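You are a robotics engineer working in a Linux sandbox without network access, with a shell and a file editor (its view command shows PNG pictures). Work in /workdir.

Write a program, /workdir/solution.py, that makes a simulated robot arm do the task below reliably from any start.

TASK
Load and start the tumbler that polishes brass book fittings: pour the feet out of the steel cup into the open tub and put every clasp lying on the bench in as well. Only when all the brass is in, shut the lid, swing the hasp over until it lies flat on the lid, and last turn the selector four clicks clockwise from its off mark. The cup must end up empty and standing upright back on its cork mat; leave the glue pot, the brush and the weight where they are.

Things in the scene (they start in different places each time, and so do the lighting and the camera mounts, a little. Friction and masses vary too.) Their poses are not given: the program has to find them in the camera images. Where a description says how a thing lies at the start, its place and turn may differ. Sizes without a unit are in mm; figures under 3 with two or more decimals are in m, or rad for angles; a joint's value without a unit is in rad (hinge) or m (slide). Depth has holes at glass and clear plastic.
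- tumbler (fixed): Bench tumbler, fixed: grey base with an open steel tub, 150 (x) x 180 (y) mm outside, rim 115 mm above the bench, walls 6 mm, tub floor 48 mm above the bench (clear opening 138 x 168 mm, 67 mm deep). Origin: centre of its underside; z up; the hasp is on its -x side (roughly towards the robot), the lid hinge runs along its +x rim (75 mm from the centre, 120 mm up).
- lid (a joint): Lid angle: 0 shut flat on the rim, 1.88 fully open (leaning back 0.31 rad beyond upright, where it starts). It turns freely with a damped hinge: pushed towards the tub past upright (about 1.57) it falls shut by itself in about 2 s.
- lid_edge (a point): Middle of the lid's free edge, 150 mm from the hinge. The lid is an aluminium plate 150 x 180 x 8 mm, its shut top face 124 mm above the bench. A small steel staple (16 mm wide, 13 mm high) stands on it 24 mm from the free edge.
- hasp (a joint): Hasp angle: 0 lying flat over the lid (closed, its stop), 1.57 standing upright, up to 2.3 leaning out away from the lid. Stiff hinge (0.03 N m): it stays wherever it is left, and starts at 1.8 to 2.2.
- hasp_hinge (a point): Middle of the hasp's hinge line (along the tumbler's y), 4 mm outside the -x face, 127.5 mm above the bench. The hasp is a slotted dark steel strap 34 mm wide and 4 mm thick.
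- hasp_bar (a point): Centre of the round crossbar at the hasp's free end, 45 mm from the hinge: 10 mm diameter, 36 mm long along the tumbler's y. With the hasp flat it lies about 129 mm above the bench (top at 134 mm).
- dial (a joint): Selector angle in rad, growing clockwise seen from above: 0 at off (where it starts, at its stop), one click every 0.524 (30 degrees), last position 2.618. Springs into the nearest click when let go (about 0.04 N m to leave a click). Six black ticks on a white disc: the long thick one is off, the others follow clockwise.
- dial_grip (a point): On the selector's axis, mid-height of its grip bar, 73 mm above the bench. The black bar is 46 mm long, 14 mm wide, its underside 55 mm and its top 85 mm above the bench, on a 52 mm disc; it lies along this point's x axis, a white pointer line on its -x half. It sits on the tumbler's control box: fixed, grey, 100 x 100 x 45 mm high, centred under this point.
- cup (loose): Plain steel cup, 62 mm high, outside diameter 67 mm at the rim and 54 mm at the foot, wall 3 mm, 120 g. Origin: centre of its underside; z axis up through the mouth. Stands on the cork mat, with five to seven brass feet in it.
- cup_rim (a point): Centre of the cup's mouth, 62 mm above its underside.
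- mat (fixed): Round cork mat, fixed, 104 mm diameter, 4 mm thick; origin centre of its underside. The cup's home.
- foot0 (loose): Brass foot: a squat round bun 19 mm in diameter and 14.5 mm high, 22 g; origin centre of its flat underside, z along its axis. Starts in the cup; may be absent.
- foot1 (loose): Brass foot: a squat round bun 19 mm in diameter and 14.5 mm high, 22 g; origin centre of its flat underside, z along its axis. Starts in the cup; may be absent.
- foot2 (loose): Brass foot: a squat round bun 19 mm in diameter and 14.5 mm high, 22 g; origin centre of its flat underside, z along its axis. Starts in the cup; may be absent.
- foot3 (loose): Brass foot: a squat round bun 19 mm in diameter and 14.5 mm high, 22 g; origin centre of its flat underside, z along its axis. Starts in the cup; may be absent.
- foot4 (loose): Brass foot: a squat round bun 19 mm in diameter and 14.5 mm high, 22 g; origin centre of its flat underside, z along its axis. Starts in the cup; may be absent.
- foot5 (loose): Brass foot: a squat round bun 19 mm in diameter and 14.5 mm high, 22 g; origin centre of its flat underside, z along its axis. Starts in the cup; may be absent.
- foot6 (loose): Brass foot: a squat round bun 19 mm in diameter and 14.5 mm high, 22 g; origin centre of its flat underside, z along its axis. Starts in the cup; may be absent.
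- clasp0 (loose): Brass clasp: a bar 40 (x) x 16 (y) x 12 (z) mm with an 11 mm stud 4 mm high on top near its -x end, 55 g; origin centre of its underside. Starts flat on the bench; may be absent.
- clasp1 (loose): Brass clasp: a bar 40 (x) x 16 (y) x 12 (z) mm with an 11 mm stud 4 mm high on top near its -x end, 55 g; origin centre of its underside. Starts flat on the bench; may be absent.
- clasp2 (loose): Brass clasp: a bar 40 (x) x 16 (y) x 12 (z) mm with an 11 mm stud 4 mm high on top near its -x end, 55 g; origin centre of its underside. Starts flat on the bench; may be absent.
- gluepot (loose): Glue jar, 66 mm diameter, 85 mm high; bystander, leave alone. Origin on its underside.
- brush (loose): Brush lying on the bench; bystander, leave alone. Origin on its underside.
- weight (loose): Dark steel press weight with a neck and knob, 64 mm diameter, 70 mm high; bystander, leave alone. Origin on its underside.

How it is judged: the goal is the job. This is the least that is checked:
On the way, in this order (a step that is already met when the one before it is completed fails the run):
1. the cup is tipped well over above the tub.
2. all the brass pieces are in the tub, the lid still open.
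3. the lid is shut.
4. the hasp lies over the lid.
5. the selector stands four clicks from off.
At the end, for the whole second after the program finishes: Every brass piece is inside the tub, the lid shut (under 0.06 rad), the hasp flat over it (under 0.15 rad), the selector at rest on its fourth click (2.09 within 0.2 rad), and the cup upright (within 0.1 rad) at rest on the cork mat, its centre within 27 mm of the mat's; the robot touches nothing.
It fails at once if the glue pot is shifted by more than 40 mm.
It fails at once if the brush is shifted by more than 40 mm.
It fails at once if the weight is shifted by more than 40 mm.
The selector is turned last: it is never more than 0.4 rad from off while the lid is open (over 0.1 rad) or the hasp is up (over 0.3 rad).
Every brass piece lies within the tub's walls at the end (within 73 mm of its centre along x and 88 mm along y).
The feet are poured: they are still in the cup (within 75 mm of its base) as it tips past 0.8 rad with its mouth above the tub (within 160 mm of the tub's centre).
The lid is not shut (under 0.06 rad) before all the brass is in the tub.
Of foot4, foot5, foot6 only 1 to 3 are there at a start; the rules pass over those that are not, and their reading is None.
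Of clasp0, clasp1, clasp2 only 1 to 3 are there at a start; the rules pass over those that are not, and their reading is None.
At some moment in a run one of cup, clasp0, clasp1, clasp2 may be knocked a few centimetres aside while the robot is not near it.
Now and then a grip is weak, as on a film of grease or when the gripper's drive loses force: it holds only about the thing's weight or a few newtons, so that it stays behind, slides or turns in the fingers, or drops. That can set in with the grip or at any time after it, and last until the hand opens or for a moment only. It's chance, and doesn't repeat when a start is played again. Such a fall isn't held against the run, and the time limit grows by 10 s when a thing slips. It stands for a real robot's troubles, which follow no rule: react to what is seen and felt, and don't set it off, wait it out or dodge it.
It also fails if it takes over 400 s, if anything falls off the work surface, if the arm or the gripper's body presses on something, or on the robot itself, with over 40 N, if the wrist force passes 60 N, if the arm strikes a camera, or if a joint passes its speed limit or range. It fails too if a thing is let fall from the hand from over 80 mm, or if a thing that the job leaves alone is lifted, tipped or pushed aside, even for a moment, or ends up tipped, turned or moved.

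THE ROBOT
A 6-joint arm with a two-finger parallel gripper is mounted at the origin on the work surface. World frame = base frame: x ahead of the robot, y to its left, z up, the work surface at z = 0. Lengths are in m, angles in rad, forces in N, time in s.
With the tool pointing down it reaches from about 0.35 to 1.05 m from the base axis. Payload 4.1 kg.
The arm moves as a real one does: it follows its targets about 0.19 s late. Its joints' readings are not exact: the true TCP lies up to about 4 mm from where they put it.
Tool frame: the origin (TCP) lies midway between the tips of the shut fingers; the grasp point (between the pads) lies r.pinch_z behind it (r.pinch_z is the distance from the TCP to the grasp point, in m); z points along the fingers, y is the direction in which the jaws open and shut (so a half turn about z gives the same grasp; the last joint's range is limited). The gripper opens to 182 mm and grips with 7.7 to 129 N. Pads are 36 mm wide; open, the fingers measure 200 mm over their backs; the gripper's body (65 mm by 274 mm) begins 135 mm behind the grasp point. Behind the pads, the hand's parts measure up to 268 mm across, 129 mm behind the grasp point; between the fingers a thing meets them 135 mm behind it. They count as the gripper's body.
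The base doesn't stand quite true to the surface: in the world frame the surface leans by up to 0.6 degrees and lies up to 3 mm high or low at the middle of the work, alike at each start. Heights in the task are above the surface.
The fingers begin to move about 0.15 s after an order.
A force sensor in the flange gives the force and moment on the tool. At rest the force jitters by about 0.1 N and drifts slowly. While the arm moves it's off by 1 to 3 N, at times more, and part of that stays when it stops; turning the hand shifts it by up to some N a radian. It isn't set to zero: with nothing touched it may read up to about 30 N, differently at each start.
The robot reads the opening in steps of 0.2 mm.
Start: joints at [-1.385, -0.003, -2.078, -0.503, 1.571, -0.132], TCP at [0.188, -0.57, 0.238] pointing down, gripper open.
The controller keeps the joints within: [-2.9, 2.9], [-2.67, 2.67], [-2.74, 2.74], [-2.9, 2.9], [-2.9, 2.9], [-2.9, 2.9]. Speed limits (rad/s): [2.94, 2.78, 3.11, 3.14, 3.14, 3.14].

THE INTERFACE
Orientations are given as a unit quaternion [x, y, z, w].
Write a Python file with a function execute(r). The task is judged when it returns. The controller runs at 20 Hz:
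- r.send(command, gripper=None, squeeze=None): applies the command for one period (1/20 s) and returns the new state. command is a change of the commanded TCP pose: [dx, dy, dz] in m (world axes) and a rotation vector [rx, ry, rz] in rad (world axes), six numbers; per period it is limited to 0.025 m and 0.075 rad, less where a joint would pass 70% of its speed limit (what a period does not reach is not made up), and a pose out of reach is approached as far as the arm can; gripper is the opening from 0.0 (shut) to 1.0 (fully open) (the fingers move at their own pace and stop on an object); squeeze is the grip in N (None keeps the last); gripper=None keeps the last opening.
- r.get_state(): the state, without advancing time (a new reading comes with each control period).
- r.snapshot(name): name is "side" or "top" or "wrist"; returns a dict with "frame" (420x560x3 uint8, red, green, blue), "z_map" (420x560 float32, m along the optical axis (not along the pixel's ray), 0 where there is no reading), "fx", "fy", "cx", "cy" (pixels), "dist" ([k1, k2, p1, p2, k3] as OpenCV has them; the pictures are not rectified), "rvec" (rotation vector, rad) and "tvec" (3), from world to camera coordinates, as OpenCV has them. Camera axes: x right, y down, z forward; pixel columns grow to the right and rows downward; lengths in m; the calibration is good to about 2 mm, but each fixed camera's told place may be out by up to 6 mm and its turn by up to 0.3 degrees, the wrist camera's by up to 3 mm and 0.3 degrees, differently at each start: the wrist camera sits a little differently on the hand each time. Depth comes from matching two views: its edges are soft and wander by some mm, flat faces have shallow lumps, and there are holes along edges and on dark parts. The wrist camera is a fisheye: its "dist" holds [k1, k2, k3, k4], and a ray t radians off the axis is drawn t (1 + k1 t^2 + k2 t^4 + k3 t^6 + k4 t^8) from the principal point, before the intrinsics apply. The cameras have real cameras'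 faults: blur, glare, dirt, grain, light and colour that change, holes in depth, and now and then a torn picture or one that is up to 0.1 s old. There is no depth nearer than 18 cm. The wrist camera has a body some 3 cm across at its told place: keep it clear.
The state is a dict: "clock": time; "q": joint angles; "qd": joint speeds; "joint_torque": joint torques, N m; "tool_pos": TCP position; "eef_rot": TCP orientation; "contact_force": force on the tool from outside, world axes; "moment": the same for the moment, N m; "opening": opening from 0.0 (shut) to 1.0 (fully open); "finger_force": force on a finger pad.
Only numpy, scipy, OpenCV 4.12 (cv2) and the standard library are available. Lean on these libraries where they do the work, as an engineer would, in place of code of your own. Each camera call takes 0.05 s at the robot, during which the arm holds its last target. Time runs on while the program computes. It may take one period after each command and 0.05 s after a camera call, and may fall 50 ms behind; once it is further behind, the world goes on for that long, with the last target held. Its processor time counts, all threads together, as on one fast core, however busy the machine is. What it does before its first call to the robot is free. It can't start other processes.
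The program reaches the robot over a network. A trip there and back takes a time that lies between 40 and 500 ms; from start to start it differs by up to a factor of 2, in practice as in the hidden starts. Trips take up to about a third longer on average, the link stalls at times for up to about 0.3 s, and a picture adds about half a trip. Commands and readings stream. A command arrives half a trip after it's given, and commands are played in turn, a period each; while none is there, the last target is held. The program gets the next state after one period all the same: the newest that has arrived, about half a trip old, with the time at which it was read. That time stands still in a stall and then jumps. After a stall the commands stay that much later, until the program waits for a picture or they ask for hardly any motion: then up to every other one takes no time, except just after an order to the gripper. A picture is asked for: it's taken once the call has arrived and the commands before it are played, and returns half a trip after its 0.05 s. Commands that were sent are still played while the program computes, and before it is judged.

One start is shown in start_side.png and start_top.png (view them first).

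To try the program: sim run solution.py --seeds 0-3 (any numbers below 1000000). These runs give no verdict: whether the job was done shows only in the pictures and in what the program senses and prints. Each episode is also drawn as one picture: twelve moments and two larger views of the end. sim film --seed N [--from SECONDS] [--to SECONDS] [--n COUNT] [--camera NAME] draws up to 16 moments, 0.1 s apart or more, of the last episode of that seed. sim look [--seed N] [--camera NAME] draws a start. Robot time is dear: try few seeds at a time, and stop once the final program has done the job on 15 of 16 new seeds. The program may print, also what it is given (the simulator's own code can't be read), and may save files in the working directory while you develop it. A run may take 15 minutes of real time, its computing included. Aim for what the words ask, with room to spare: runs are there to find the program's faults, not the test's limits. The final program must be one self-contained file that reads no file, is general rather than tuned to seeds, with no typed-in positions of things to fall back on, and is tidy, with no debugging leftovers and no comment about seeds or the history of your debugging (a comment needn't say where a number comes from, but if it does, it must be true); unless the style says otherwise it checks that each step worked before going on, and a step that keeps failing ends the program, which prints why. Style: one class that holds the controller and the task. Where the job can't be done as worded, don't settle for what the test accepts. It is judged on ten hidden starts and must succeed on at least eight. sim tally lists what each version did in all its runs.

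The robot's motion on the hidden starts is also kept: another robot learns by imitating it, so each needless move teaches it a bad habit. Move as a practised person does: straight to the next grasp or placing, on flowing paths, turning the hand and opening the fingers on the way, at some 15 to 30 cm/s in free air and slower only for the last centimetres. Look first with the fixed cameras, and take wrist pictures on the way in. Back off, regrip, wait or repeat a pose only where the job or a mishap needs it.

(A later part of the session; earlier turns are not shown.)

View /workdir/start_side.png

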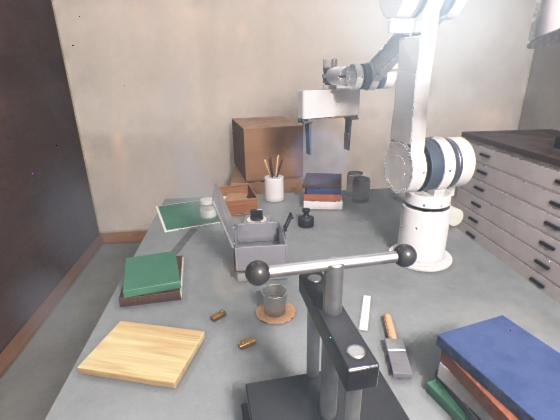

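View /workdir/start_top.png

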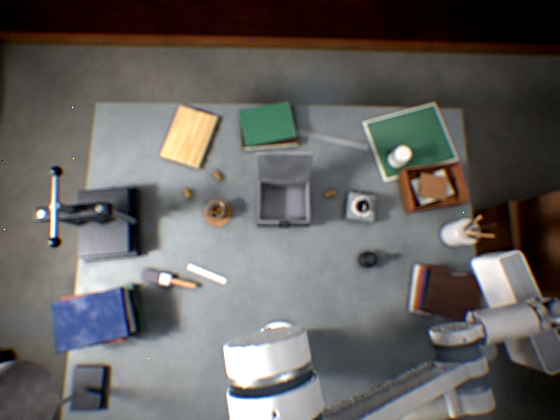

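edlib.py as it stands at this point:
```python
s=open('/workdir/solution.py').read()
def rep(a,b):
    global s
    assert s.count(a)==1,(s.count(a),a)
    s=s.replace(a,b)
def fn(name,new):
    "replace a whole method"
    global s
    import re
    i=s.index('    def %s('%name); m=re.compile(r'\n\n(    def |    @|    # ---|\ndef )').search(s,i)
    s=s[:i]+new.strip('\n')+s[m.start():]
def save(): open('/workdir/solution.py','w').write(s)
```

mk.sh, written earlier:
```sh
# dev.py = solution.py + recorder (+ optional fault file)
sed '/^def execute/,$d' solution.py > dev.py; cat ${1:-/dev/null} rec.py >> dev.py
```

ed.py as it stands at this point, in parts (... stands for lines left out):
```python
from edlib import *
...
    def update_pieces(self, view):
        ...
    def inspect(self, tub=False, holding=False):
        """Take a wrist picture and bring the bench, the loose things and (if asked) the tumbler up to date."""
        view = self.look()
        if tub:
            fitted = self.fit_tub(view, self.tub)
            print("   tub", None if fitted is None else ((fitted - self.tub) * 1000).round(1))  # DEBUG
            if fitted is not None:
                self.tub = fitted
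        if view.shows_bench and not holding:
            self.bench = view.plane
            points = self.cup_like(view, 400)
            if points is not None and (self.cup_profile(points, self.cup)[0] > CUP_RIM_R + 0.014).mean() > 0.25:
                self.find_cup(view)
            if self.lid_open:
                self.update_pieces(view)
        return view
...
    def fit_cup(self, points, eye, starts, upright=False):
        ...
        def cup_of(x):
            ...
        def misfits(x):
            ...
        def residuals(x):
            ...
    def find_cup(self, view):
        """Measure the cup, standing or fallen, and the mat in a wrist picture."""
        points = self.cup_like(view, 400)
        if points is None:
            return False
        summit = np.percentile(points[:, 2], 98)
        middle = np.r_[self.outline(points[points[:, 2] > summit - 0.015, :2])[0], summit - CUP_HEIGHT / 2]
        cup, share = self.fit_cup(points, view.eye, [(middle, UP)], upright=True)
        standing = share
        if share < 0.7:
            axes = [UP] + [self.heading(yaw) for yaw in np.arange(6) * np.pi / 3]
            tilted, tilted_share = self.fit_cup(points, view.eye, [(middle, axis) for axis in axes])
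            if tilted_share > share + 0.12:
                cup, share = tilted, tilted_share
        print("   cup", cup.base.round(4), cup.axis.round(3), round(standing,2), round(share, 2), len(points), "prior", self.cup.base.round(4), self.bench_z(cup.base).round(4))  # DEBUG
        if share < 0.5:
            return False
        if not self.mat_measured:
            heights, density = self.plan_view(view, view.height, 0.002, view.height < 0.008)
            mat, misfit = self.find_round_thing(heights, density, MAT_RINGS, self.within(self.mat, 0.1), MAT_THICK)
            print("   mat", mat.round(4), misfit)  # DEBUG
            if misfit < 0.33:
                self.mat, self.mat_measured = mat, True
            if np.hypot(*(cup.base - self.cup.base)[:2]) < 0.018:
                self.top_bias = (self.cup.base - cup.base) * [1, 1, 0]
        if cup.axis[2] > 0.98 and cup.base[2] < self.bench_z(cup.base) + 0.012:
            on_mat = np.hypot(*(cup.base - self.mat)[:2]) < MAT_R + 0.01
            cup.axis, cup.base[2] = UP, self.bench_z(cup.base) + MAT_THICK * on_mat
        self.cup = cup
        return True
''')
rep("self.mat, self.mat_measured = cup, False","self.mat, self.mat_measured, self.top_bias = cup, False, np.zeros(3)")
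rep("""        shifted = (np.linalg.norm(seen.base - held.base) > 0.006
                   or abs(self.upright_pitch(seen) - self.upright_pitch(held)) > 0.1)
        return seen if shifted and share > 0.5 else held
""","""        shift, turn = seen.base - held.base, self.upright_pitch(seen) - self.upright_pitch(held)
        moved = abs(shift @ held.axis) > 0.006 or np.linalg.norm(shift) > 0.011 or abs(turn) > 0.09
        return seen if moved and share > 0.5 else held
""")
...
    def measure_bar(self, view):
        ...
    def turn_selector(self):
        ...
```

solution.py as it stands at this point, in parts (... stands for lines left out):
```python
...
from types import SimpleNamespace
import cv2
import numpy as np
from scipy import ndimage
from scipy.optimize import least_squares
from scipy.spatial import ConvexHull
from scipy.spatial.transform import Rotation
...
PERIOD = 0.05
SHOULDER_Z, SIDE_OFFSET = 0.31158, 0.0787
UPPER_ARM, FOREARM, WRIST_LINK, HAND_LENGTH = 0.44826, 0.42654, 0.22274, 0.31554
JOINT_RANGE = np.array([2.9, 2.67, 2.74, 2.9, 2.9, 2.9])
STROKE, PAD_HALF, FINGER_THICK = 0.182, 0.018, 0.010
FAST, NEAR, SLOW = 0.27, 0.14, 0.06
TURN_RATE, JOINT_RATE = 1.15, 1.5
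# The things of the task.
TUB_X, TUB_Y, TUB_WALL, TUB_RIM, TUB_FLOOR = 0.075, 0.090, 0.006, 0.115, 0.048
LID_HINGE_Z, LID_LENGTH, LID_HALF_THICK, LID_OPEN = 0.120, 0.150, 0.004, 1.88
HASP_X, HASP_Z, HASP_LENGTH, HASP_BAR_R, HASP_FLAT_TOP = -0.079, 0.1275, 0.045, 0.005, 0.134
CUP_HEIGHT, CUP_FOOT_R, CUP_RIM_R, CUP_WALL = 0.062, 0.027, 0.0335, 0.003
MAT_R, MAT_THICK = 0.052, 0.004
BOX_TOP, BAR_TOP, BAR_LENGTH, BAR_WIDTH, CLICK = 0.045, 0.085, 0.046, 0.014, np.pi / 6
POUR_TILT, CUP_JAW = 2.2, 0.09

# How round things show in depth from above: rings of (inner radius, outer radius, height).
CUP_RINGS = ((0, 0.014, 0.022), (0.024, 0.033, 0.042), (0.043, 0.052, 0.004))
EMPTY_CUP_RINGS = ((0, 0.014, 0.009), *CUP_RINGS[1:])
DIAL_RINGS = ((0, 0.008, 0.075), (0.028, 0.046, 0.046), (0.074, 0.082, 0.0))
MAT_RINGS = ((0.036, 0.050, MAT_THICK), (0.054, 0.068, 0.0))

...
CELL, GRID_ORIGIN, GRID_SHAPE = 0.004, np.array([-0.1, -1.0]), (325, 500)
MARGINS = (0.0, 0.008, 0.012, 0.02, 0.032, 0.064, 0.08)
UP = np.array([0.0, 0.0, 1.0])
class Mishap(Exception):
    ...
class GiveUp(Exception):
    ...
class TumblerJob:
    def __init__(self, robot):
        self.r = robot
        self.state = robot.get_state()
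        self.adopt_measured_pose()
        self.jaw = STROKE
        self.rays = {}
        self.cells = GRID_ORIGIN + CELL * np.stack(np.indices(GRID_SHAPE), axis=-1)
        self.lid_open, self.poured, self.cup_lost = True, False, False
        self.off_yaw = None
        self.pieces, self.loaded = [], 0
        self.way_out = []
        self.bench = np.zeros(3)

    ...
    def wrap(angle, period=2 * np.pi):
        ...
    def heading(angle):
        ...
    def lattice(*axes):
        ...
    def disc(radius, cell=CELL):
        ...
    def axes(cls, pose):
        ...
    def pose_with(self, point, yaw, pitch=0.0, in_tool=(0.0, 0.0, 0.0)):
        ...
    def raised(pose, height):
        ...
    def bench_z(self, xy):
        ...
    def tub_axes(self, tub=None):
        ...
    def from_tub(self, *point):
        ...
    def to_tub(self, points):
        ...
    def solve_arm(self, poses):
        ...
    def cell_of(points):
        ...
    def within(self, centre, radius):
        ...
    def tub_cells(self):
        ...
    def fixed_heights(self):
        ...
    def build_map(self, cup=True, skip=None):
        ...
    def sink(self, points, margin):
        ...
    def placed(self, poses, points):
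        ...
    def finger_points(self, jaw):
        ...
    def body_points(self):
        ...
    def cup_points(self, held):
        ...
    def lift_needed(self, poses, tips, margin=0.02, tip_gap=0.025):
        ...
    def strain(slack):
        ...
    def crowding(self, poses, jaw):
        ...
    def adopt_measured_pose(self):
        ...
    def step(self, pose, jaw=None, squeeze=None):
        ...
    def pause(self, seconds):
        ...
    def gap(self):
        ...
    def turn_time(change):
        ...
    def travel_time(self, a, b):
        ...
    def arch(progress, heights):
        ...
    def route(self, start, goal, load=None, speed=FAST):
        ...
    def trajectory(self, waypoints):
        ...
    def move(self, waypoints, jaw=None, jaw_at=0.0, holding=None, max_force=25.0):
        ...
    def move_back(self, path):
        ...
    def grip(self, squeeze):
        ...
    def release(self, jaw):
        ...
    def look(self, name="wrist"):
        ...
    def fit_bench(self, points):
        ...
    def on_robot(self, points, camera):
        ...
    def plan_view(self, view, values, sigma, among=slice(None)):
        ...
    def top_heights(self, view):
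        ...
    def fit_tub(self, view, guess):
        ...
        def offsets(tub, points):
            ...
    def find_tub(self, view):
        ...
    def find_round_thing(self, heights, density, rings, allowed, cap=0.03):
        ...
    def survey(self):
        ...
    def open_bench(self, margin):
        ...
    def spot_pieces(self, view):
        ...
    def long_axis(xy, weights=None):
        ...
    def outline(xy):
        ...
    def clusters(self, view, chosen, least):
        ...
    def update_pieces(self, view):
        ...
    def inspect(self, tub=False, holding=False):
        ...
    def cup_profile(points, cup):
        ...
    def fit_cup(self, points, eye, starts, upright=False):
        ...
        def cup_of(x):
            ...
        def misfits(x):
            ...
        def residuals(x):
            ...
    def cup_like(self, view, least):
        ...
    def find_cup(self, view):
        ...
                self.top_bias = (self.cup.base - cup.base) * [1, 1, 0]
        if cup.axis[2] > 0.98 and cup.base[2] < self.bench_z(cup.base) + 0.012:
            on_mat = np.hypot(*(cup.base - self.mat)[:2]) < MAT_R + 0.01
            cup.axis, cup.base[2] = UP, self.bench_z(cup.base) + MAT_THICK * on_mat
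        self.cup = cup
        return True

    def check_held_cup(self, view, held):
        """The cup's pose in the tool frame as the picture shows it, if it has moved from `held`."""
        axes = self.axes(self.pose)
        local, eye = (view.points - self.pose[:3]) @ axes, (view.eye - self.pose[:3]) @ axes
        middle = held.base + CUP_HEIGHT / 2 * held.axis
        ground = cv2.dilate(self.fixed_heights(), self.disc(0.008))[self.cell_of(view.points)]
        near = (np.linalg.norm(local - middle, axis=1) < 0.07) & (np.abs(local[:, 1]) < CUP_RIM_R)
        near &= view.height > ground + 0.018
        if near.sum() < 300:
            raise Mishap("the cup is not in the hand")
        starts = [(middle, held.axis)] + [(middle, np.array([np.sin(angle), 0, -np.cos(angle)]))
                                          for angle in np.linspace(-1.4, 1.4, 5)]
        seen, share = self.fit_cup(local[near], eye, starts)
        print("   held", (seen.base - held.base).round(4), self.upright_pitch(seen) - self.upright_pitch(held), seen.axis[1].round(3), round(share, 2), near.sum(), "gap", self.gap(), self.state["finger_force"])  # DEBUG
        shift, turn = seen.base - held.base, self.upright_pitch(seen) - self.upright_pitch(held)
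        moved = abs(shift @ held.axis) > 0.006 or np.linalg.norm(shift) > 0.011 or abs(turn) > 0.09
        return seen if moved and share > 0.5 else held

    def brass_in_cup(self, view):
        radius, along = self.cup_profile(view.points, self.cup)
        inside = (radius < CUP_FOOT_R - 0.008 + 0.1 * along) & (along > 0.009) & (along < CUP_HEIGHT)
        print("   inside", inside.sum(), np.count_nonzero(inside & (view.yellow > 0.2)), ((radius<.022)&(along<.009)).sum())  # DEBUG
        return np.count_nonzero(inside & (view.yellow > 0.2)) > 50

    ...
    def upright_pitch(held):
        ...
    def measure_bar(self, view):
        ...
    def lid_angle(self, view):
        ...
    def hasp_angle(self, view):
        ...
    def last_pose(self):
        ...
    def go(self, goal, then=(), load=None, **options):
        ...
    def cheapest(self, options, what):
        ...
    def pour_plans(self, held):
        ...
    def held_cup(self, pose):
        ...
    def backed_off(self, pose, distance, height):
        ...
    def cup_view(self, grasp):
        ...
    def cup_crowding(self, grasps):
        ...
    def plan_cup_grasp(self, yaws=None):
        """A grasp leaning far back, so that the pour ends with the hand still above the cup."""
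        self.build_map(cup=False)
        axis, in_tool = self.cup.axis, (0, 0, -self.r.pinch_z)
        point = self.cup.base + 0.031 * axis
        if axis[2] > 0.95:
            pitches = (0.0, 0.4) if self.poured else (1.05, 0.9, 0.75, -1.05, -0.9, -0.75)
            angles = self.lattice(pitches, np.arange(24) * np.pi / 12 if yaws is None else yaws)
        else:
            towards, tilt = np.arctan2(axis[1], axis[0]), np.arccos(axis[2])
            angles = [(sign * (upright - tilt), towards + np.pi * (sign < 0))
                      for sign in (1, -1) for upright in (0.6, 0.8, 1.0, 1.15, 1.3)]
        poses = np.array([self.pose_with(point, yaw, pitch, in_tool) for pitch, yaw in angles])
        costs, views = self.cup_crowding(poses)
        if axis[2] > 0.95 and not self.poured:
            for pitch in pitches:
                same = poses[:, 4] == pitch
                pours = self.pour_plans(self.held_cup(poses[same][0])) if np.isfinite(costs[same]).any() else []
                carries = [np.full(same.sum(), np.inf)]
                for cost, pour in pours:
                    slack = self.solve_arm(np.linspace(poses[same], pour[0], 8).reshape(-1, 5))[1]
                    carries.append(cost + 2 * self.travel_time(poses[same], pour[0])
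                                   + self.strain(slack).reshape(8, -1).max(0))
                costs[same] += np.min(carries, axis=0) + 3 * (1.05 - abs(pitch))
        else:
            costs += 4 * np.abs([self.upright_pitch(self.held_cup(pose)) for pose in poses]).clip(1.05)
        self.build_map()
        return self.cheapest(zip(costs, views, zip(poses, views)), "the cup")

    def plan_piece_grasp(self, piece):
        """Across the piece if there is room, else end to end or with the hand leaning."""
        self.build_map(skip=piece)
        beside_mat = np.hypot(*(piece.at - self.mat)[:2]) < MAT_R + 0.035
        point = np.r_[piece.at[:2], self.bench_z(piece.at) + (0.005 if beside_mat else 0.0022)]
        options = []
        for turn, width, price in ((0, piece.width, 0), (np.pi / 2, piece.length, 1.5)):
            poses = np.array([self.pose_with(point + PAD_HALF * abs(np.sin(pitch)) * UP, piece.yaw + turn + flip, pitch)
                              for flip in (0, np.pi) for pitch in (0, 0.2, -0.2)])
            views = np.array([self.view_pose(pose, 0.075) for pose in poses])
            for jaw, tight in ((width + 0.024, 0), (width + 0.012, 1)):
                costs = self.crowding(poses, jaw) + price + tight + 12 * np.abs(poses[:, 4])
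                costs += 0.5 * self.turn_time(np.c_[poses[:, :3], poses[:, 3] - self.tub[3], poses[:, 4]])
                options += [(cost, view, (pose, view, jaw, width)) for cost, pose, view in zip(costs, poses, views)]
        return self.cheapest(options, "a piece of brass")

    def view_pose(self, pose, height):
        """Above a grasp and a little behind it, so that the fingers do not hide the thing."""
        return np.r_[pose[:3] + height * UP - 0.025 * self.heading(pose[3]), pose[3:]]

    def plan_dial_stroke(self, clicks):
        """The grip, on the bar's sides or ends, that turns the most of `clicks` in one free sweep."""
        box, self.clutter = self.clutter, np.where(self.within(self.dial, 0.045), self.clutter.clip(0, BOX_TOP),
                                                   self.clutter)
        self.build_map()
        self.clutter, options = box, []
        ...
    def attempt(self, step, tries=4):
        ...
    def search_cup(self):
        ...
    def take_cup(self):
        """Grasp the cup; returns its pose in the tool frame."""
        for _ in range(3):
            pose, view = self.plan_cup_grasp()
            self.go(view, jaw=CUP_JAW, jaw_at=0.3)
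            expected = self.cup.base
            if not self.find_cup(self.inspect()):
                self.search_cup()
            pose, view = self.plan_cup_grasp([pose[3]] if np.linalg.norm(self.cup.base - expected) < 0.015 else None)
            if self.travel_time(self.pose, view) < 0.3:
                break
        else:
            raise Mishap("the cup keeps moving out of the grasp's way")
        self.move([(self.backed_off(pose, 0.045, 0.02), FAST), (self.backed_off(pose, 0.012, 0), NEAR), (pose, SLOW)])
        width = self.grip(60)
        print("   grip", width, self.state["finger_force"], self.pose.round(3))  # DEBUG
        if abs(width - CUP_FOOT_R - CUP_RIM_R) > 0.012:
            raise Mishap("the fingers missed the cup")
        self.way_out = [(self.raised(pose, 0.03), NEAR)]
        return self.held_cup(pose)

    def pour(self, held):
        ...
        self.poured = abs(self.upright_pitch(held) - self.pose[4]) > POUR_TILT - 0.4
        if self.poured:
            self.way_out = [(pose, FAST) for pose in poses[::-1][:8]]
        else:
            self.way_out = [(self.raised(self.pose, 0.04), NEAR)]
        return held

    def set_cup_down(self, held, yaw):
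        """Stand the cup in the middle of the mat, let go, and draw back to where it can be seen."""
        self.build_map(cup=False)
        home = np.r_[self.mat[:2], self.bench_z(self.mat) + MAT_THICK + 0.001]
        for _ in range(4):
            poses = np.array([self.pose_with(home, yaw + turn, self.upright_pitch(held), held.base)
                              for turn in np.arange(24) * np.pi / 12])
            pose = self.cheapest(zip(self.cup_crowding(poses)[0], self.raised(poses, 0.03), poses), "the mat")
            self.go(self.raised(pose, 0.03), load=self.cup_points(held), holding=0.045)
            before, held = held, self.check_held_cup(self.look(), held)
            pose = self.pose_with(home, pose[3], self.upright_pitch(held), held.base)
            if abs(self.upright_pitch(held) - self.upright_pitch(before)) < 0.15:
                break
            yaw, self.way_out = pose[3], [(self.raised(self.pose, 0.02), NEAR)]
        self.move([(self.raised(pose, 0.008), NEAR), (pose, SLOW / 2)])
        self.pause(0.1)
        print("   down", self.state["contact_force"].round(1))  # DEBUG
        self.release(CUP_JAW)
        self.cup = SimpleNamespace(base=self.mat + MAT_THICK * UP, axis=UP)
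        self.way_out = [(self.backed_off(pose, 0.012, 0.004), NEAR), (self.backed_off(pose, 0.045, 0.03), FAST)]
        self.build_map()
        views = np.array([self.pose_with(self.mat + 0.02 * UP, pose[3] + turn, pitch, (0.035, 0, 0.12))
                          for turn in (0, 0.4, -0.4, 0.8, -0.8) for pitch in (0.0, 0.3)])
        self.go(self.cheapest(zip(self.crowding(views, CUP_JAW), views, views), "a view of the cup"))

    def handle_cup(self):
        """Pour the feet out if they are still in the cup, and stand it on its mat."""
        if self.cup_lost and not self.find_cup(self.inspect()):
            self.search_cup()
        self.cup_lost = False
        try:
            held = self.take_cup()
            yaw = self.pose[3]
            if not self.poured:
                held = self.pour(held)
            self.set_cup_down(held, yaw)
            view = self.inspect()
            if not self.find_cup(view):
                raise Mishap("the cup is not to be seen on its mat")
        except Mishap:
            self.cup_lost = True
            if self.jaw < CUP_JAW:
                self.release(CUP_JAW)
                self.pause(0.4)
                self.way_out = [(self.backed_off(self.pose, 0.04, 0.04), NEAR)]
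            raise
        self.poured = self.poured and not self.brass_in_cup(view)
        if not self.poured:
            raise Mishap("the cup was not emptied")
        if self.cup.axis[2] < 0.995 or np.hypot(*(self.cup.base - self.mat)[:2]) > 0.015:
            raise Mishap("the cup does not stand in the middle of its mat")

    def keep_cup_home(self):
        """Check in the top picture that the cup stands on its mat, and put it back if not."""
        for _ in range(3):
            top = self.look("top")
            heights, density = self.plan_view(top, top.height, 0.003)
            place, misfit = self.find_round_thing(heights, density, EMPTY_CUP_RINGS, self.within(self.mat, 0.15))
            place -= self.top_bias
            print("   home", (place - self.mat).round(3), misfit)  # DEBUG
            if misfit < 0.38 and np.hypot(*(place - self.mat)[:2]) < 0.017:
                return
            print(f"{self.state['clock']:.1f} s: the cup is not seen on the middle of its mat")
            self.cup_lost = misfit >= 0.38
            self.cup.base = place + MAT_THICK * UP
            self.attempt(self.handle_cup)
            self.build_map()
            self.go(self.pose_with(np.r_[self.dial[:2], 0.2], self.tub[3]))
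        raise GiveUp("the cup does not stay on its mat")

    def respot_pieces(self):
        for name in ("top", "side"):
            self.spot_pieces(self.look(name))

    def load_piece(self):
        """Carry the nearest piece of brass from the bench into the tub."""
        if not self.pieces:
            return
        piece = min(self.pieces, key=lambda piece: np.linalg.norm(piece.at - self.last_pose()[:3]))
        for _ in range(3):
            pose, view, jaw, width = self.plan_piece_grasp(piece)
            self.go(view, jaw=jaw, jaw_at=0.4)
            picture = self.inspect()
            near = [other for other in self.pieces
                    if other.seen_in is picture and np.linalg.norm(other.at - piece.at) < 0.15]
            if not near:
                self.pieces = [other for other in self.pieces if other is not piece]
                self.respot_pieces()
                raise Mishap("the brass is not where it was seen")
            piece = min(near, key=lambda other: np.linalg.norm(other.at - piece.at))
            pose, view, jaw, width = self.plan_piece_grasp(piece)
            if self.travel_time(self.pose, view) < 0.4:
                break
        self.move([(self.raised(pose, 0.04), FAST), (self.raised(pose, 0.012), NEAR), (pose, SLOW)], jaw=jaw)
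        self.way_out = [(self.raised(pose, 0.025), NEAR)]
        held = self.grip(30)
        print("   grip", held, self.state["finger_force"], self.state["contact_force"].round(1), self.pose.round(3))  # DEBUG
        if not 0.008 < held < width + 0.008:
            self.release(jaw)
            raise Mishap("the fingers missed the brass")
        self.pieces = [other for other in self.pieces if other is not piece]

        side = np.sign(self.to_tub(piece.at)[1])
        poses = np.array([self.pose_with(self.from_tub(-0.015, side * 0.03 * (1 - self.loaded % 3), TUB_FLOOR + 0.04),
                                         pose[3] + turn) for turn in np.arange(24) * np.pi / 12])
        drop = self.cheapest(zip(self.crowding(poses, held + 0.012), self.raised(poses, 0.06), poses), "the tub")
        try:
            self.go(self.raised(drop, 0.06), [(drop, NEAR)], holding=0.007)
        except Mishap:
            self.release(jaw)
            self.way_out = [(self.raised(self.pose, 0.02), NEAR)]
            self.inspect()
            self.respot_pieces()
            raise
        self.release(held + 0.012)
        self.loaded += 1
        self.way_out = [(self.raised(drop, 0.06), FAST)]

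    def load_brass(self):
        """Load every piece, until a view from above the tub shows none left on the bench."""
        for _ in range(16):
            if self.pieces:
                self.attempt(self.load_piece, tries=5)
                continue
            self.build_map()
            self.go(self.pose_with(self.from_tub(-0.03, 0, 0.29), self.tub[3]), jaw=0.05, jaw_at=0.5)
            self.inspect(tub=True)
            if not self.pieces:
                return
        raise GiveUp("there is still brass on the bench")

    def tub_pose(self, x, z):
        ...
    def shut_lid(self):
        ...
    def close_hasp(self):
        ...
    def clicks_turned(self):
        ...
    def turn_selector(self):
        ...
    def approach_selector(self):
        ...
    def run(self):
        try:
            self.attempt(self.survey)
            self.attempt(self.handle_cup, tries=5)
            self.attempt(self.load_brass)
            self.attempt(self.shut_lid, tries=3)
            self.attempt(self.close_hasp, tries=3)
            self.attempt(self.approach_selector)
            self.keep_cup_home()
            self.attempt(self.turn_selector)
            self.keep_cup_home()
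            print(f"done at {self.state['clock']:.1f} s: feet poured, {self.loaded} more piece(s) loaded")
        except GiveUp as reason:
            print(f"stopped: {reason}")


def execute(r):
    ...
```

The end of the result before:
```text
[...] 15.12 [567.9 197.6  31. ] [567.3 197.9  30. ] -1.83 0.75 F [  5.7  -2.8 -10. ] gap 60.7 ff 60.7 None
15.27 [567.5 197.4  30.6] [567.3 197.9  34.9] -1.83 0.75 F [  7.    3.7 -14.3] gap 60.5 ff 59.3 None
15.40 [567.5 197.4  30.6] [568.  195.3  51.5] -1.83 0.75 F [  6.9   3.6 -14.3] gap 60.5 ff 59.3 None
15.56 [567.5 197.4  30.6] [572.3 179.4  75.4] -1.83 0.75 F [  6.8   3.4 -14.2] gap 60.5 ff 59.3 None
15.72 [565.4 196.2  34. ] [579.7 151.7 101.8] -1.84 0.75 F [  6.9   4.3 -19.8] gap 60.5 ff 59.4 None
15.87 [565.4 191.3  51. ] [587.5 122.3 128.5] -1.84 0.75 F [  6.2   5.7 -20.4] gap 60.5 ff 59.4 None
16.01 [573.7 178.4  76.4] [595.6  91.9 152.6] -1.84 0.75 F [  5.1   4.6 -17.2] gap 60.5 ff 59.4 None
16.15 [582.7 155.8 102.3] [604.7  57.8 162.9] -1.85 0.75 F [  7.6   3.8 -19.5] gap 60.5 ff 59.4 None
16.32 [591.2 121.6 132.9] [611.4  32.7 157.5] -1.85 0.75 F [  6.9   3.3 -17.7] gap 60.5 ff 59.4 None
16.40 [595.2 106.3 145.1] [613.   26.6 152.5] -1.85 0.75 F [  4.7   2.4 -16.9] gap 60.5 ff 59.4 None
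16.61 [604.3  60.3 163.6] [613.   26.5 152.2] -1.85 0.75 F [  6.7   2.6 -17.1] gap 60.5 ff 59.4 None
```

```bash
cd /workdir; cat > ed.py <<'E'
from edlib import *
import edlib
edlib.s=edlib.s.replace("self.cup_like(view, 400)","self.cup_like(view, 900)")
rep("""        if share < 0.5:
            return False
""","""        ground = self.fixed_heights()[self.cell_of(cup.base)] + self.bench_z(cup.base)
        if share < 0.5 or cup.base[2] > ground + 0.06:
            return False
""")
fn('brass_in_cup','''
    def cup_is_empty(self, view):
        """True if the cup's floor shows and nothing stands above it."""
        radius, along = self.cup_profile(view.points, self.cup)
        inside = (radius < CUP_FOOT_R - 0.008 + 0.1 * along) & (along < CUP_HEIGHT)
        floor = along < CUP_WALL + 0.007
        print("   inside", (inside & ~floor).sum(), (inside & floor).sum())  # DEBUG
        return (inside & ~floor).sum() < 70 and (inside & floor).sum() > 200
''')
fn('plan_piece_grasp','''
    def plan_piece_grasp(self, piece):
        """Across the piece's middle if there is room, else end to end, off centre or leaning."""
        self.build_map(skip=piece)
        beside_mat = np.hypot(*(piece.at - self.mat)[:2]) < MAT_R + 0.035
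        point = np.r_[piece.at[:2], self.bench_z(piece.at) + (0.005 if beside_mat else 0.0022)]
        variants = self.lattice((0, np.pi), (0, 0.2, -0.2, 0.4, -0.4), (0, 0.012, -0.012))
        options = []
        for turn, width, price in ((0, piece.width, 0), (np.pi / 2, piece.length, 1.5)):
            poses = np.array([self.pose_with(point, piece.yaw + turn + flip, pitch,
                                             (-PAD_HALF * np.sign(pitch) * 0.7 + offset, 0, 0))
                              for flip, pitch, offset in variants])
            poses[:, 2] = point[2] + PAD_HALF * np.abs(np.sin(poses[:, 4]))
            views = np.array([self.view_pose(pose, 0.075) for pose in poses])
            prices = price + 12 * np.abs(variants[:, 1]) + 150 * np.abs(variants[:, 2])
            prices += 0.5 * np.abs(poses[:, 3] - self.tub[3]) / TURN_RATE
            for jaw, tight in ((width + 0.022, 0), (width + 0.011, 1)):
                costs = self.crowding(poses, jaw) + prices + tight
                options += [(cost, view, (pose, view, jaw, width)) for cost, pose, view in zip(costs, poses, views)]
        return self.cheapest(options, "a piece of brass")
''')
rep("""        width = self.grip(60)
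        print("   grip", width, self.state["finger_force"], self.pose.round(3))  # DEBUG
        if abs(width - CUP_FOOT_R - CUP_RIM_R) > 0.012:
            raise Mishap("the fingers missed the cup")
        self.way_out = [(self.raised(pose, 0.03), NEAR)]
        return self.held_cup(pose)
""","""        width = self.grip(CUP_SQUEEZE)
        print("   grip", width, self.state["finger_force"], self.pose.round(3))  # DEBUG
        if abs(width - CUP_FOOT_R - CUP_RIM_R) > 0.012:
            self.release(CUP_JAW)
            self.way_out = [(self.backed_off(pose, 0.045, 0.02), NEAR)]
            raise Mishap("the fingers missed the cup")
        self.way_out = [(self.raised(pose, 0.03), NEAR)]
        self.held = self.held_cup(pose)
""")
rep('"""Grasp the cup; returns its pose in the tool frame."""','"""Look at the cup on the way in, and grasp it."""')
rep("POUR_TILT, CUP_JAW = 2.2, 0.09\n","""
# The pour's final tilt; the opening for the cup, and the gap below which it is lost; the grips.
POUR_TILT, CUP_JAW, CUP_LOST_GAP = 2.2, 0.09, 0.045
CUP_SQUEEZE, PIECE_SQUEEZE = 60, 30
""")
rep("def check_held_cup(self, view, held):","def check_held_cup(self, view):")
rep('''"""The cup's pose in the tool frame as the picture shows it, if it has moved from `held`."""
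        axes = self.axes(self.pose)''','''"""Correct the cup's pose in the tool frame if the picture shows that it slid or turned."""
        axes, held = self.axes(self.pose), self.held''')
rep("""        return seen if moved and share > 0.5 else held
""","""        if moved and share > 0.5:
            self.held = seen
""")
fn('pour','''
    def pour(self):
        """Tip the cup over the tub, unless the grip has become too poor for that."""
        self.build_map(cup=False)
        plans = self.pour_plans(self.held)
        if not plans:
            return
        poses = self.cheapest([(cost, poses[0], poses) for cost, poses in plans], "the pour")
        self.go(poses[0], load=self.cup_points(self.held), holding=CUP_LOST_GAP)
        self.check_held_cup(self.inspect(tub=True, holding=True))
        self.build_map(cup=False)
        plans = [(cost + 2 * self.travel_time(self.pose, poses[0]), poses)
                 for cost, poses in self.pour_plans(self.held) if abs(poses[0, 3] - self.pose[3]) < 0.5]
        if not plans or self.state["finger_force"] < CUP_SQUEEZE / 3:
            return
        poses = min(plans, key=lambda plan: plan[0])[1]
        print("   pour", poses[[0, 6, 12, -1], 2:].round(3).tolist())  # DEBUG
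        self.move([(pose, NEAR) for pose in poses], holding=CUP_LOST_GAP)
        self.pause(0.25)
        self.check_held_cup(self.look())
        if abs(self.upright_pitch(self.held) - self.pose[4]) > POUR_TILT - 0.4:
            self.way_out = [(pose, FAST) for pose in poses[::-1][:8]]
        else:
            self.way_out = [(self.raised(self.pose, 0.04), NEAR)]
''')
fn('set_cup_down','''
    def set_cup_down(self):
        """Stand the cup in the middle of the mat, let go, and draw back to where it can be seen."""
        self.build_map(cup=False)
        home = np.r_[self.mat[:2], self.bench_z(self.mat) + MAT_THICK + 0.001]
        for _ in range(4):
            pitch = self.upright_pitch(self.held)
            poses = np.array([self.pose_with(home, self.last_pose()[3] + turn, pitch, self.held.base)
                              for turn in np.arange(24) * np.pi / 12])
            pose = self.cheapest(zip(self.cup_crowding(poses)[0], self.raised(poses, 0.03), poses), "the mat")
            self.go(self.raised(pose, 0.03), load=self.cup_points(self.held), holding=CUP_LOST_GAP)
            self.check_held_cup(self.look())
            if abs(self.upright_pitch(self.held) - pitch) < 0.15:
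                break
            self.way_out = [(self.raised(self.pose, 0.02), NEAR)]
        pose = self.pose_with(home, pose[3], self.upright_pitch(self.held), self.held.base)
        f0 = self.state["contact_force"]  # DEBUG
        self.move([(self.raised(pose, 0.008), NEAR), (pose, SLOW / 2)])
        self.pause(0.1)
        self.release(CUP_JAW)
        print("   down", min(f0[2] - l[0]["contact_force"][2] for l in getattr(self.r, "log", [[self.state]])[-12:]).round(1))  # DEBUG
        self.held, self.cup = None, SimpleNamespace(base=home, axis=UP)
        self.way_out = [(self.backed_off(pose, 0.012, 0.004), NEAR), (self.backed_off(pose, 0.045, 0.03), FAST)]
        self.build_map()
        views = np.array([self.pose_with(self.mat + 0.02 * UP, pose[3] + turn, pitch, (0.035, 0, 0.12))
                          for turn in (0, 0.4, -0.4, 0.8, -0.8) for pitch in (0.0, 0.3)])
        self.go(self.cheapest(zip(self.crowding(views, CUP_JAW), views, views), "a view of the cup"))
''')
fn('handle_cup','''
    def handle_cup(self):
        """Pour the feet out if they are still in the cup, and stand it on its mat."""
        try:
            if self.held is None:
                if self.cup_lost and not self.find_cup(self.inspect()):
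                    self.search_cup()
                self.cup_lost = False
                self.take_cup()
                if not self.emptied:
                    self.pour()
            self.set_cup_down()
        except Mishap:
            if self.held is not None and self.gap() < CUP_LOST_GAP:
                self.held, self.cup_lost = None, True
                self.release(CUP_JAW)
                self.pause(0.4)
                self.way_out = [(self.backed_off(self.pose, 0.04, 0.04), NEAR)]
            raise
        view = self.inspect()
        if not self.find_cup(view):
            self.cup_lost = True
            raise Mishap("the cup is not to be seen on its mat")
        self.emptied = self.emptied or self.cup_is_empty(view)
        if not self.emptied:
            raise Mishap("the cup is not empty yet")
        if self.cup.axis[2] < 0.995 or np.hypot(*(self.cup.base - self.mat)[:2]) > 0.016:
            raise Mishap("the cup does not stand in the middle of its mat")
''')
edlib.s=edlib.s.replace("self.poured","self.emptied")
rep("self.off_yaw = None\n","self.held = self.off_yaw = None\n        self.carrying = False\n")
fn('load_piece','''
    def take_piece(self):
        """Look at the nearest piece of brass on the way in, and grasp it."""
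        piece = min(self.pieces, key=lambda piece: np.linalg.norm(piece.at - self.last_pose()[:3]))
        for _ in range(3):
            _, view, jaw, _ = self.plan_piece_grasp(piece)
            self.go(view, jaw=jaw, jaw_at=0.4)
            picture = self.inspect()
            near = [other for other in self.pieces
                    if other.seen_in is picture and np.linalg.norm(other.at - piece.at) < 0.15]
            if not near:
                self.forget(piece)
                self.respot_pieces()
                raise Mishap("the brass is not where it was seen")
            piece = min(near, key=lambda other: np.linalg.norm(other.at - piece.at))
            pose, view, jaw, width = self.plan_piece_grasp(piece)
            if self.travel_time(self.pose, view) < 0.45:
                break
        else:
            raise Mishap("the brass keeps moving out of the grasp's way")
        self.move([(self.raised(pose, 0.04), FAST), (self.raised(pose, 0.012), NEAR), (pose, SLOW)], jaw=jaw)
        self.way_out = [(self.raised(pose, 0.025), NEAR)]
        gap = self.grip(PIECE_SQUEEZE)
        print("   grip", round(gap,4), self.state["finger_force"].__round__(1), self.pose.round(3))  # DEBUG
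        if not 0.008 < gap < width + 0.008:
            self.release(jaw)
            raise Mishap("the fingers missed the brass")
        self.forget(piece)
        self.carrying = True

    def forget(self, piece):
        self.pieces = [other for other in self.pieces if other is not piece]

    def load_piece(self):
        """Carry one piece of brass from the bench and let it go just above the tub's floor."""
        if not self.carrying:
            if not self.pieces:
                return
            self.take_piece()
        gap = self.jaw
        spot = self.from_tub(-0.015, np.sign(self.to_tub(self.pose[:3])[1]) * 0.03 * (1 - self.loaded % 3),
                             TUB_FLOOR + 0.04)
        poses = np.array([self.pose_with(spot, self.pose[3] + turn) for turn in np.arange(24) * np.pi / 12])
        drop = self.cheapest(zip(self.crowding(poses, gap + 0.012), self.raised(poses, 0.06), poses), "the tub")
        try:
            self.go(self.raised(drop, 0.06), [(drop, NEAR)], holding=0.007)
        except Mishap:
            if self.gap() < 0.007:
                self.carrying = False
                self.release(0.04)
                self.way_out = [(self.raised(self.pose, 0.02), NEAR)]
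                self.inspect()
                if not any(np.hypot(*(piece.at - self.pose[:3])[:2]) < 0.15 for piece in self.pieces):
                    self.respot_pieces()
            raise
        self.release(gap + 0.012)
        self.carrying = False
        self.loaded += 1
        self.way_out = [(self.raised(drop, 0.06), FAST)]
''')
rep("""            if misfit < 0.38 and np.hypot(*(place - self.mat)[:2]) < 0.017:""","""            if misfit < 0.38 and np.hypot(*(place - self.mat)[:2]) < 0.02:""")
rep("""            self.go(self.pose_with(np.r_[self.dial[:2], 0.2], self.tub[3]))
""","""            self.attempt(self.approach_selector)
""")
rep("""            self.attempt(self.handle_cup)
            self.build_map()
""","""            self.attempt(self.handle_cup)
""")
save()
E
python3 ed.py; sh mk.sh; sim run dev.py --seeds 1-4
```

```text
seed 1: stopped at 46.57 s: the force at the wrist passed 60 N (46.57 s, 1.2 s of it while the program computed)
  peaks (forces smoothed over 0.04 s; joint_speed as a share of its limit): {'wrist_N': 61.81, 'joint_speed': 0.41}
  printed:
       bar [ 0.2919 -0.3363] 2.647 [0.0477 0.0217] 72 [ 0.292  -0.3344  0.0786] [ 0.2929 -0.334   2.6145  0.0965  0.0938]
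       plan the cup 10.8
       blob [0.457 0.349] [0.0211 0.0115 0.022  0.442 ] 90 False False False
       blob [0.494 0.185] [0.029  0.0169 0.0139 0.6144] 469 False False True
       cup [0.4685 0.3394 0.0113] [0. 0. 1.] 0.88 0.88 4869 prior [0.464  0.352  0.0074] 0.0047
       mat [0.46   0.34   0.0046] 0.16960427
       plan the cup 7.2
       grip 0.06192156346069389 59.337232974066865 [ 0.463  0.348  0.034 -1.047 -1.05 ]
       plan the pour 5.2
       tub None
       held [-0.0056 -0.0001  0.0028] 0.008243327537308609 0.009 0.96 8305 gap 0.06192156346069389 59.62444402462026
       pour [[0.152, -2.208, -1.05], [0.159, -2.208, -0.317], [0.172, -2.208, 0.417], [0.146, -2.208, 1.15]]
       held [-0.0013 -0.0028  0.0021] 0.029416058882442142 0.009 0.96 8484 gap 0.061677777777777776 59.556832288990336
       plan the mat 2.5
       held [ 0.0004  0.0001 -0.0036] 0.009424931676574877 0.003 0.96 8551 gap 0.061677777777777776 59.67695584114608
       down -1.0
       plan a view of the cup 1.2
       blob [0.492 0.181] [0.0409 0.0162 0.0124 0.6161] 509 True True True
       cup [0.4626 0.3439 0.0097] [0. 0. 1.] 0.86 0.86 2736 prior [0.46   0.34   0.0096] 0.0036
       inside 0 927
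       plan a piece of brass 1.4
       blob [0.494 0.179] [0.0396 0.016  0.0122 0.6166] 786 True True True
       plan a piece of brass 0.5
       grip 0.0158 30.0 [ 0.494  0.179  0.005 -1.779  0.   ]
       plan the tub 1.3
       tub [  6.3  -5.9   1.1 -14.8]
       lid 0.35661698863171387 1.1560350427003607 33.3167
       lid 0.006543233129642175 2.1738964702793715 33.775
       tub None
       lidz 0.12475014242009307
       press [-0.3  0.2  1.2]
       hasp 0.019296930126698846 -0.0007586881653080873
       plan the selector 4.5
       home [ 0.004 -0.001 -0.   ] 0.16313952
       bar [ 0.2934 -0.3335] 2.116 [0.0641 0.0302] 786 [ 0.2996 -0.3429  0.0844] [ 0.2845 -0.3333  2.6132  0.1347  0.1011]
       plan the selector 3.7
    43.2 s: turn_selector: the hand met something
       bar [ 0.2989 -0.3338] 2.121 [0.062  0.0526] 796 [ 0.3003 -0.3429  0.0844] [ 0.288  -0.3334  2.6396  0.131   0.1044]
       plan the selector 3.1
seed 2: stopped at 35.71 s: the force at the wrist passed 60 N (35.71 s, 1.21 s of it while the program computed)
  peaks (forces smoothed over 0.04 s; joint_speed as a share of its limit): {'wrist_N': 60.98, 'joint_speed': 0.47}
  printed:
       bar [ 0.4402 -0.1624] 2.769 [0.0469 0.018 ] 57 [ 0.4385 -0.1606  0.0798] [ 0.4431 -0.1614  1.1201  0.0968  0.0955]
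       plan the cup 9.0
       blob [0.269 0.339] [0.0363 0.0359 0.0171 0.1924] 220 False False False
       blob [0.618 0.363] [0.0403 0.0169 0.0121 0.4841] 773 True True True
       blob [0.678 0.325] [0.0452 0.0221 0.018  0.1405] 735 False False True
       cup [0.5084 0.319  0.01  ] [0. 0. 1.] 0.9 0.9 4388 prior [0.524  0.328  0.0066] 0.0038
       mat [0.512  0.32   0.0038] 0.17352152
       plan the cup 5.1
       grip 0.061677777777777776 59.175986911277505 [ 0.5    0.314  0.033  0.524 -1.05 ]
       plan the pour 3.9
       tub None
       held [-0.0054  0.001  -0.0017] -0.006852787513321967 0.002 0.95 8381 gap 0.061677777777777776 59.64274201698572
       pour [[0.156, 1.273, -1.05], [0.162, 1.273, -0.317], [0.174, 1.273, 0.417], [0.147, 1.273, 1.15]]
       held [-0.0014 -0.002  -0.    ] -0.0027003600045851783 0.009 0.96 8329 gap 0.06143399209486167 59.5715164205194
       plan the mat 1.9
       held [-0.0035  0.0054 -0.0023] -0.010277875242996393 0.006 0.87 8881 gap 0.06143399209486167 59.6748063895393
       down -2.5
       plan a view of the cup 1.2
       blob [0.619 0.363] [0.0385 0.016  0.0121 0.4618] 560 True True True
    21.0 s: handle_cup: the cup is not to be seen on its mat
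       blob [0.619 0.363] [0.0396 0.0164 0.012  0.4774] 551 True True True
       cup [0.5123 0.3191 0.0088] [0. 0. 1.] 0.85 0.85 2704 prior [0.512  0.32   0.0088] 0.0027
       plan the cup 5.3
       blob [0.618 0.362] [0.0397 0.017  0.0122 0.3085] 805 True True True
       cup [0.512  0.3192 0.0101] [0. 0. 1.] 0.94 0.94 4459 prior [0.5123 0.3191 0.0067] 0.0037
       plan the cup 4.8
       grip 0.061677777777777776 59.17277185414349 [ 0.503  0.314  0.033  0.524 -1.05 ]
       plan the pour 3.8
       tub None
       held [-0.0074  0.001  -0.0023] -0.007780080477694407 -0.011 0.96 8404 gap 0.061677777777777776 59.610182389318425
       pour [[0.148, 1.273, -1.058], [0.16, 1.273, -0.324], [0.18, 1.273, 0.409], [0.152, 1.273, 1.142]]
       held [ 0.0062 -0.0015  0.0007] 0.002064602318825104 0.008 0.96 8480 gap 0.061677777777777776 59.501464636193475
       plan the mat 1.9
       held [ 0.0046  0.0074 -0.0007] -0.005244693285240354 0.007 0.85 8813 gap 0.061677777777777776 59.6100366843595
seed 3: stopped at 54.68 s: the force at the wrist passed 60 N (54.68 s, 1.33 s of it while the program computed)
  peaks (forces smoothed over 0.04 s; joint_speed as a share of its limit): {'wrist_N': 65.37, 'joint_speed': 0.46}
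  printed:
       bar [ 0.3118 -0.3529] 2.352 [0.0469 0.023 ] 74 [ 0.3134 -0.3499  0.0866] [ 0.3096 -0.3488  2.3543  0.1008  0.0923]
       plan the cup 8.5
       blob [0.467 0.371] [0.0408 0.0165 0.0123 0.6905] 751 True True True
       blob [0.551 0.267] [0.0408 0.0165 0.0123 0.6639] 841 True True True
       cup [0.4255 0.1923 0.0095] [0. 0. 1.] 0.88 0.88 4476 prior [0.428 0.192 0.011] 0.0032
       mat [0.424  0.188  0.0032] 0.18574038
       plan the cup 4.3
       grip 0.06314049187527448 58.547161143724225 [ 0.418  0.185  0.033  0.785 -1.05 ]
       plan the pour 3.2
       tub None
       held [-0.0036 -0.0011 -0.002 ] -0.0029899678188669565 -0.012 0.96 8500 gap 0.06314049187527448 58.87764886152581
       pour [[0.155, 1.282, -1.05], [0.16, 1.282, -0.317], [0.172, 1.282, 0.417], [0.153, 1.282, 1.15]]
       held [-0.004  -0.0015  0.0041] 0.11160387964288843 -0.015 0.96 8581 gap 0.06265292050944225 59.33515612356132
       plan the mat 1.9
       held [-0.0031  0.0003  0.0044] -0.023863760279047463 -0.019 0.95 8765 gap 0.06265292050944225 59.36648631533899
       down -1.8
       plan a view of the cup 1.1
       blob [0.466 0.37 ] [0.0403 0.0175 0.0122 0.6621] 536 True True True
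       blob [0.551 0.267] [0.0395 0.0171 0.0123 0.6842] 483 True True True
       cup [0.4267 0.1875 0.0095] [0. 0. 1.] 0.83 0.83 2654 prior [0.424  0.188  0.0082] 0.0038
       inside 0 975
       plan a piece of brass 1.6
       blob [0.237 0.345] [0.0355 0.0183 0.0177 0.3815] 279 False False False
       blob [0.466 0.37 ] [0.0419 0.0171 0.0124 0.6722] 822 True True True
       blob [0.55  0.267] [0.0377 0.0163 0.0121 0.6796] 767 True True True
       plan a piece of brass 1.0
       grip 0.0158 30.0 [0.55  0.267 0.007 1.965 0.   ]
       plan the tub 2.0
       plan a piece of brass 4.3
       blob [ 0.564 -0.319] [0.0403 0.0167 0.0122 0.7117] 844 True True True
       plan a piece of brass 3.0
       grip 0.0395 30.0 [ 0.564 -0.319  0.004  1.31   0.   ]
       plan the tub 1.7
       plan a piece of brass 2.1
       blob [0.466 0.371] [0.0385 0.0159 0.0122 0.6636] 779 True True True
       plan a piece of brass 0.5
       grip 0.0158 30.0 [ 0.466  0.371  0.007 -0.677  0.   ]
       plan the tub 2.0
       tub [ 2.6  4.4 -4.2 -7.3]
       lid 0.34338830132486026 1.141722831252652 45.925
       lid 0.004130811089026565 2.1085335515928953 46.4
       tub None
       lidz 0.12455539172012851
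       press [ 0.1 -0.1  0.9]
       hasp 0.04353450601821868 -0.002568435676094074
       plan the selector 1.5
       home [0.006 0.    0.002] 0.15829426
       bar [ 0.3008 -0.351 ] 0.409 [0.0499 0.0494] 744 [ 0.3137 -0.3494  0.0855] [ 0.3066 -0.3439  2.4431  0.1216  0.1051]
       plan the selector 1.5
seed 4: stopped at 38.63 s: the force at the wrist passed 60 N (38.63 s, 0.94 s of it while the program computed)
  peaks (forces smoothed over 0.04 s; joint_speed as a share of its limit): {'wrist_N': 86.75, 'joint_speed': 0.46}
  printed:
       bar [0.4389 0.3727] 0.064 [0.0383 0.0145] 43 [0.4373 0.3729 0.0764] [0.438  0.3745 1.7085 0.0996 0.0962]
       plan the cup 7.5
       cup [ 0.3834 -0.2073  0.0042] [0. 0. 1.] 0.8 0.8 4685 prior [ 0.38   -0.216  -0.0004] -0.0017
       mat [ 0.372  -0.204  -0.0017] 0.1826143
       plan the cup 6.1
       grip 0.06192156346069389 58.91110535570505 [ 0.377 -0.201  0.026 -0.785 -0.9  ]
       plan the pour 4.4
       tub [ 3.3  3.1  3.2 17.9]
       held [-0.0027  0.0014 -0.003 ] 0.0030425414497899927 0.011 0.94 8758 gap 0.06192156346069389 59.64656796301142
       pour [[0.151, -1.613, -0.9], [0.161, -1.613, -0.167], [0.178, -1.613, 0.567], [0.147, -1.613, 1.3]]
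       held [-0.0039  0.0016  0.0027] 0.051795006236078356 -0.02 0.96 8342 gap 0.061677777777777776 59.47642890892894
       plan the mat 2.0
       held [-0.0062  0.0014  0.005 ] 0.039456327729542884 -0.027 0.95 8544 gap 0.061677777777777776 59.64953105498353
       down -1.9
       plan a view of the cup 1.3
       cup [ 0.373  -0.2009  0.0043] [0. 0. 1.] 0.88 0.88 2711 prior [ 0.372  -0.204   0.0033] -0.0016
       inside 0 1114
       plan a piece of brass 6.2
       blob [0.541 0.361] [0.0393 0.0167 0.0122 0.6326] 824 True True True
       plan a piece of brass 3.1
       grip 0.0397 30.0 [0.541 0.361 0.004 0.113 0.   ]
       plan the tub 1.6
       tub [-0.2  0.6  0.4  0.2]
       lid 0.3168124355827987 1.0528981809519444 33.325
       lid 0.002623215128193638 2.1405514874098532 33.8417
       tub None
       lidz 0.12442337280619335
       press [-1.   0.4  1.3]
    36.8 s: close_hasp: the hand met something
    38.0 s: close_hasp: the hand met something
seed 1 drawn, picture: /workdir/pics/film_32_1.png
seed 2 drawn, picture: /workdir/pics/film_32_2.png
seed 3 drawn, picture: /workdir/pics/film_32_3.png
seed 4 drawn, picture: /workdir/pics/film_32_4.png
4 run
```

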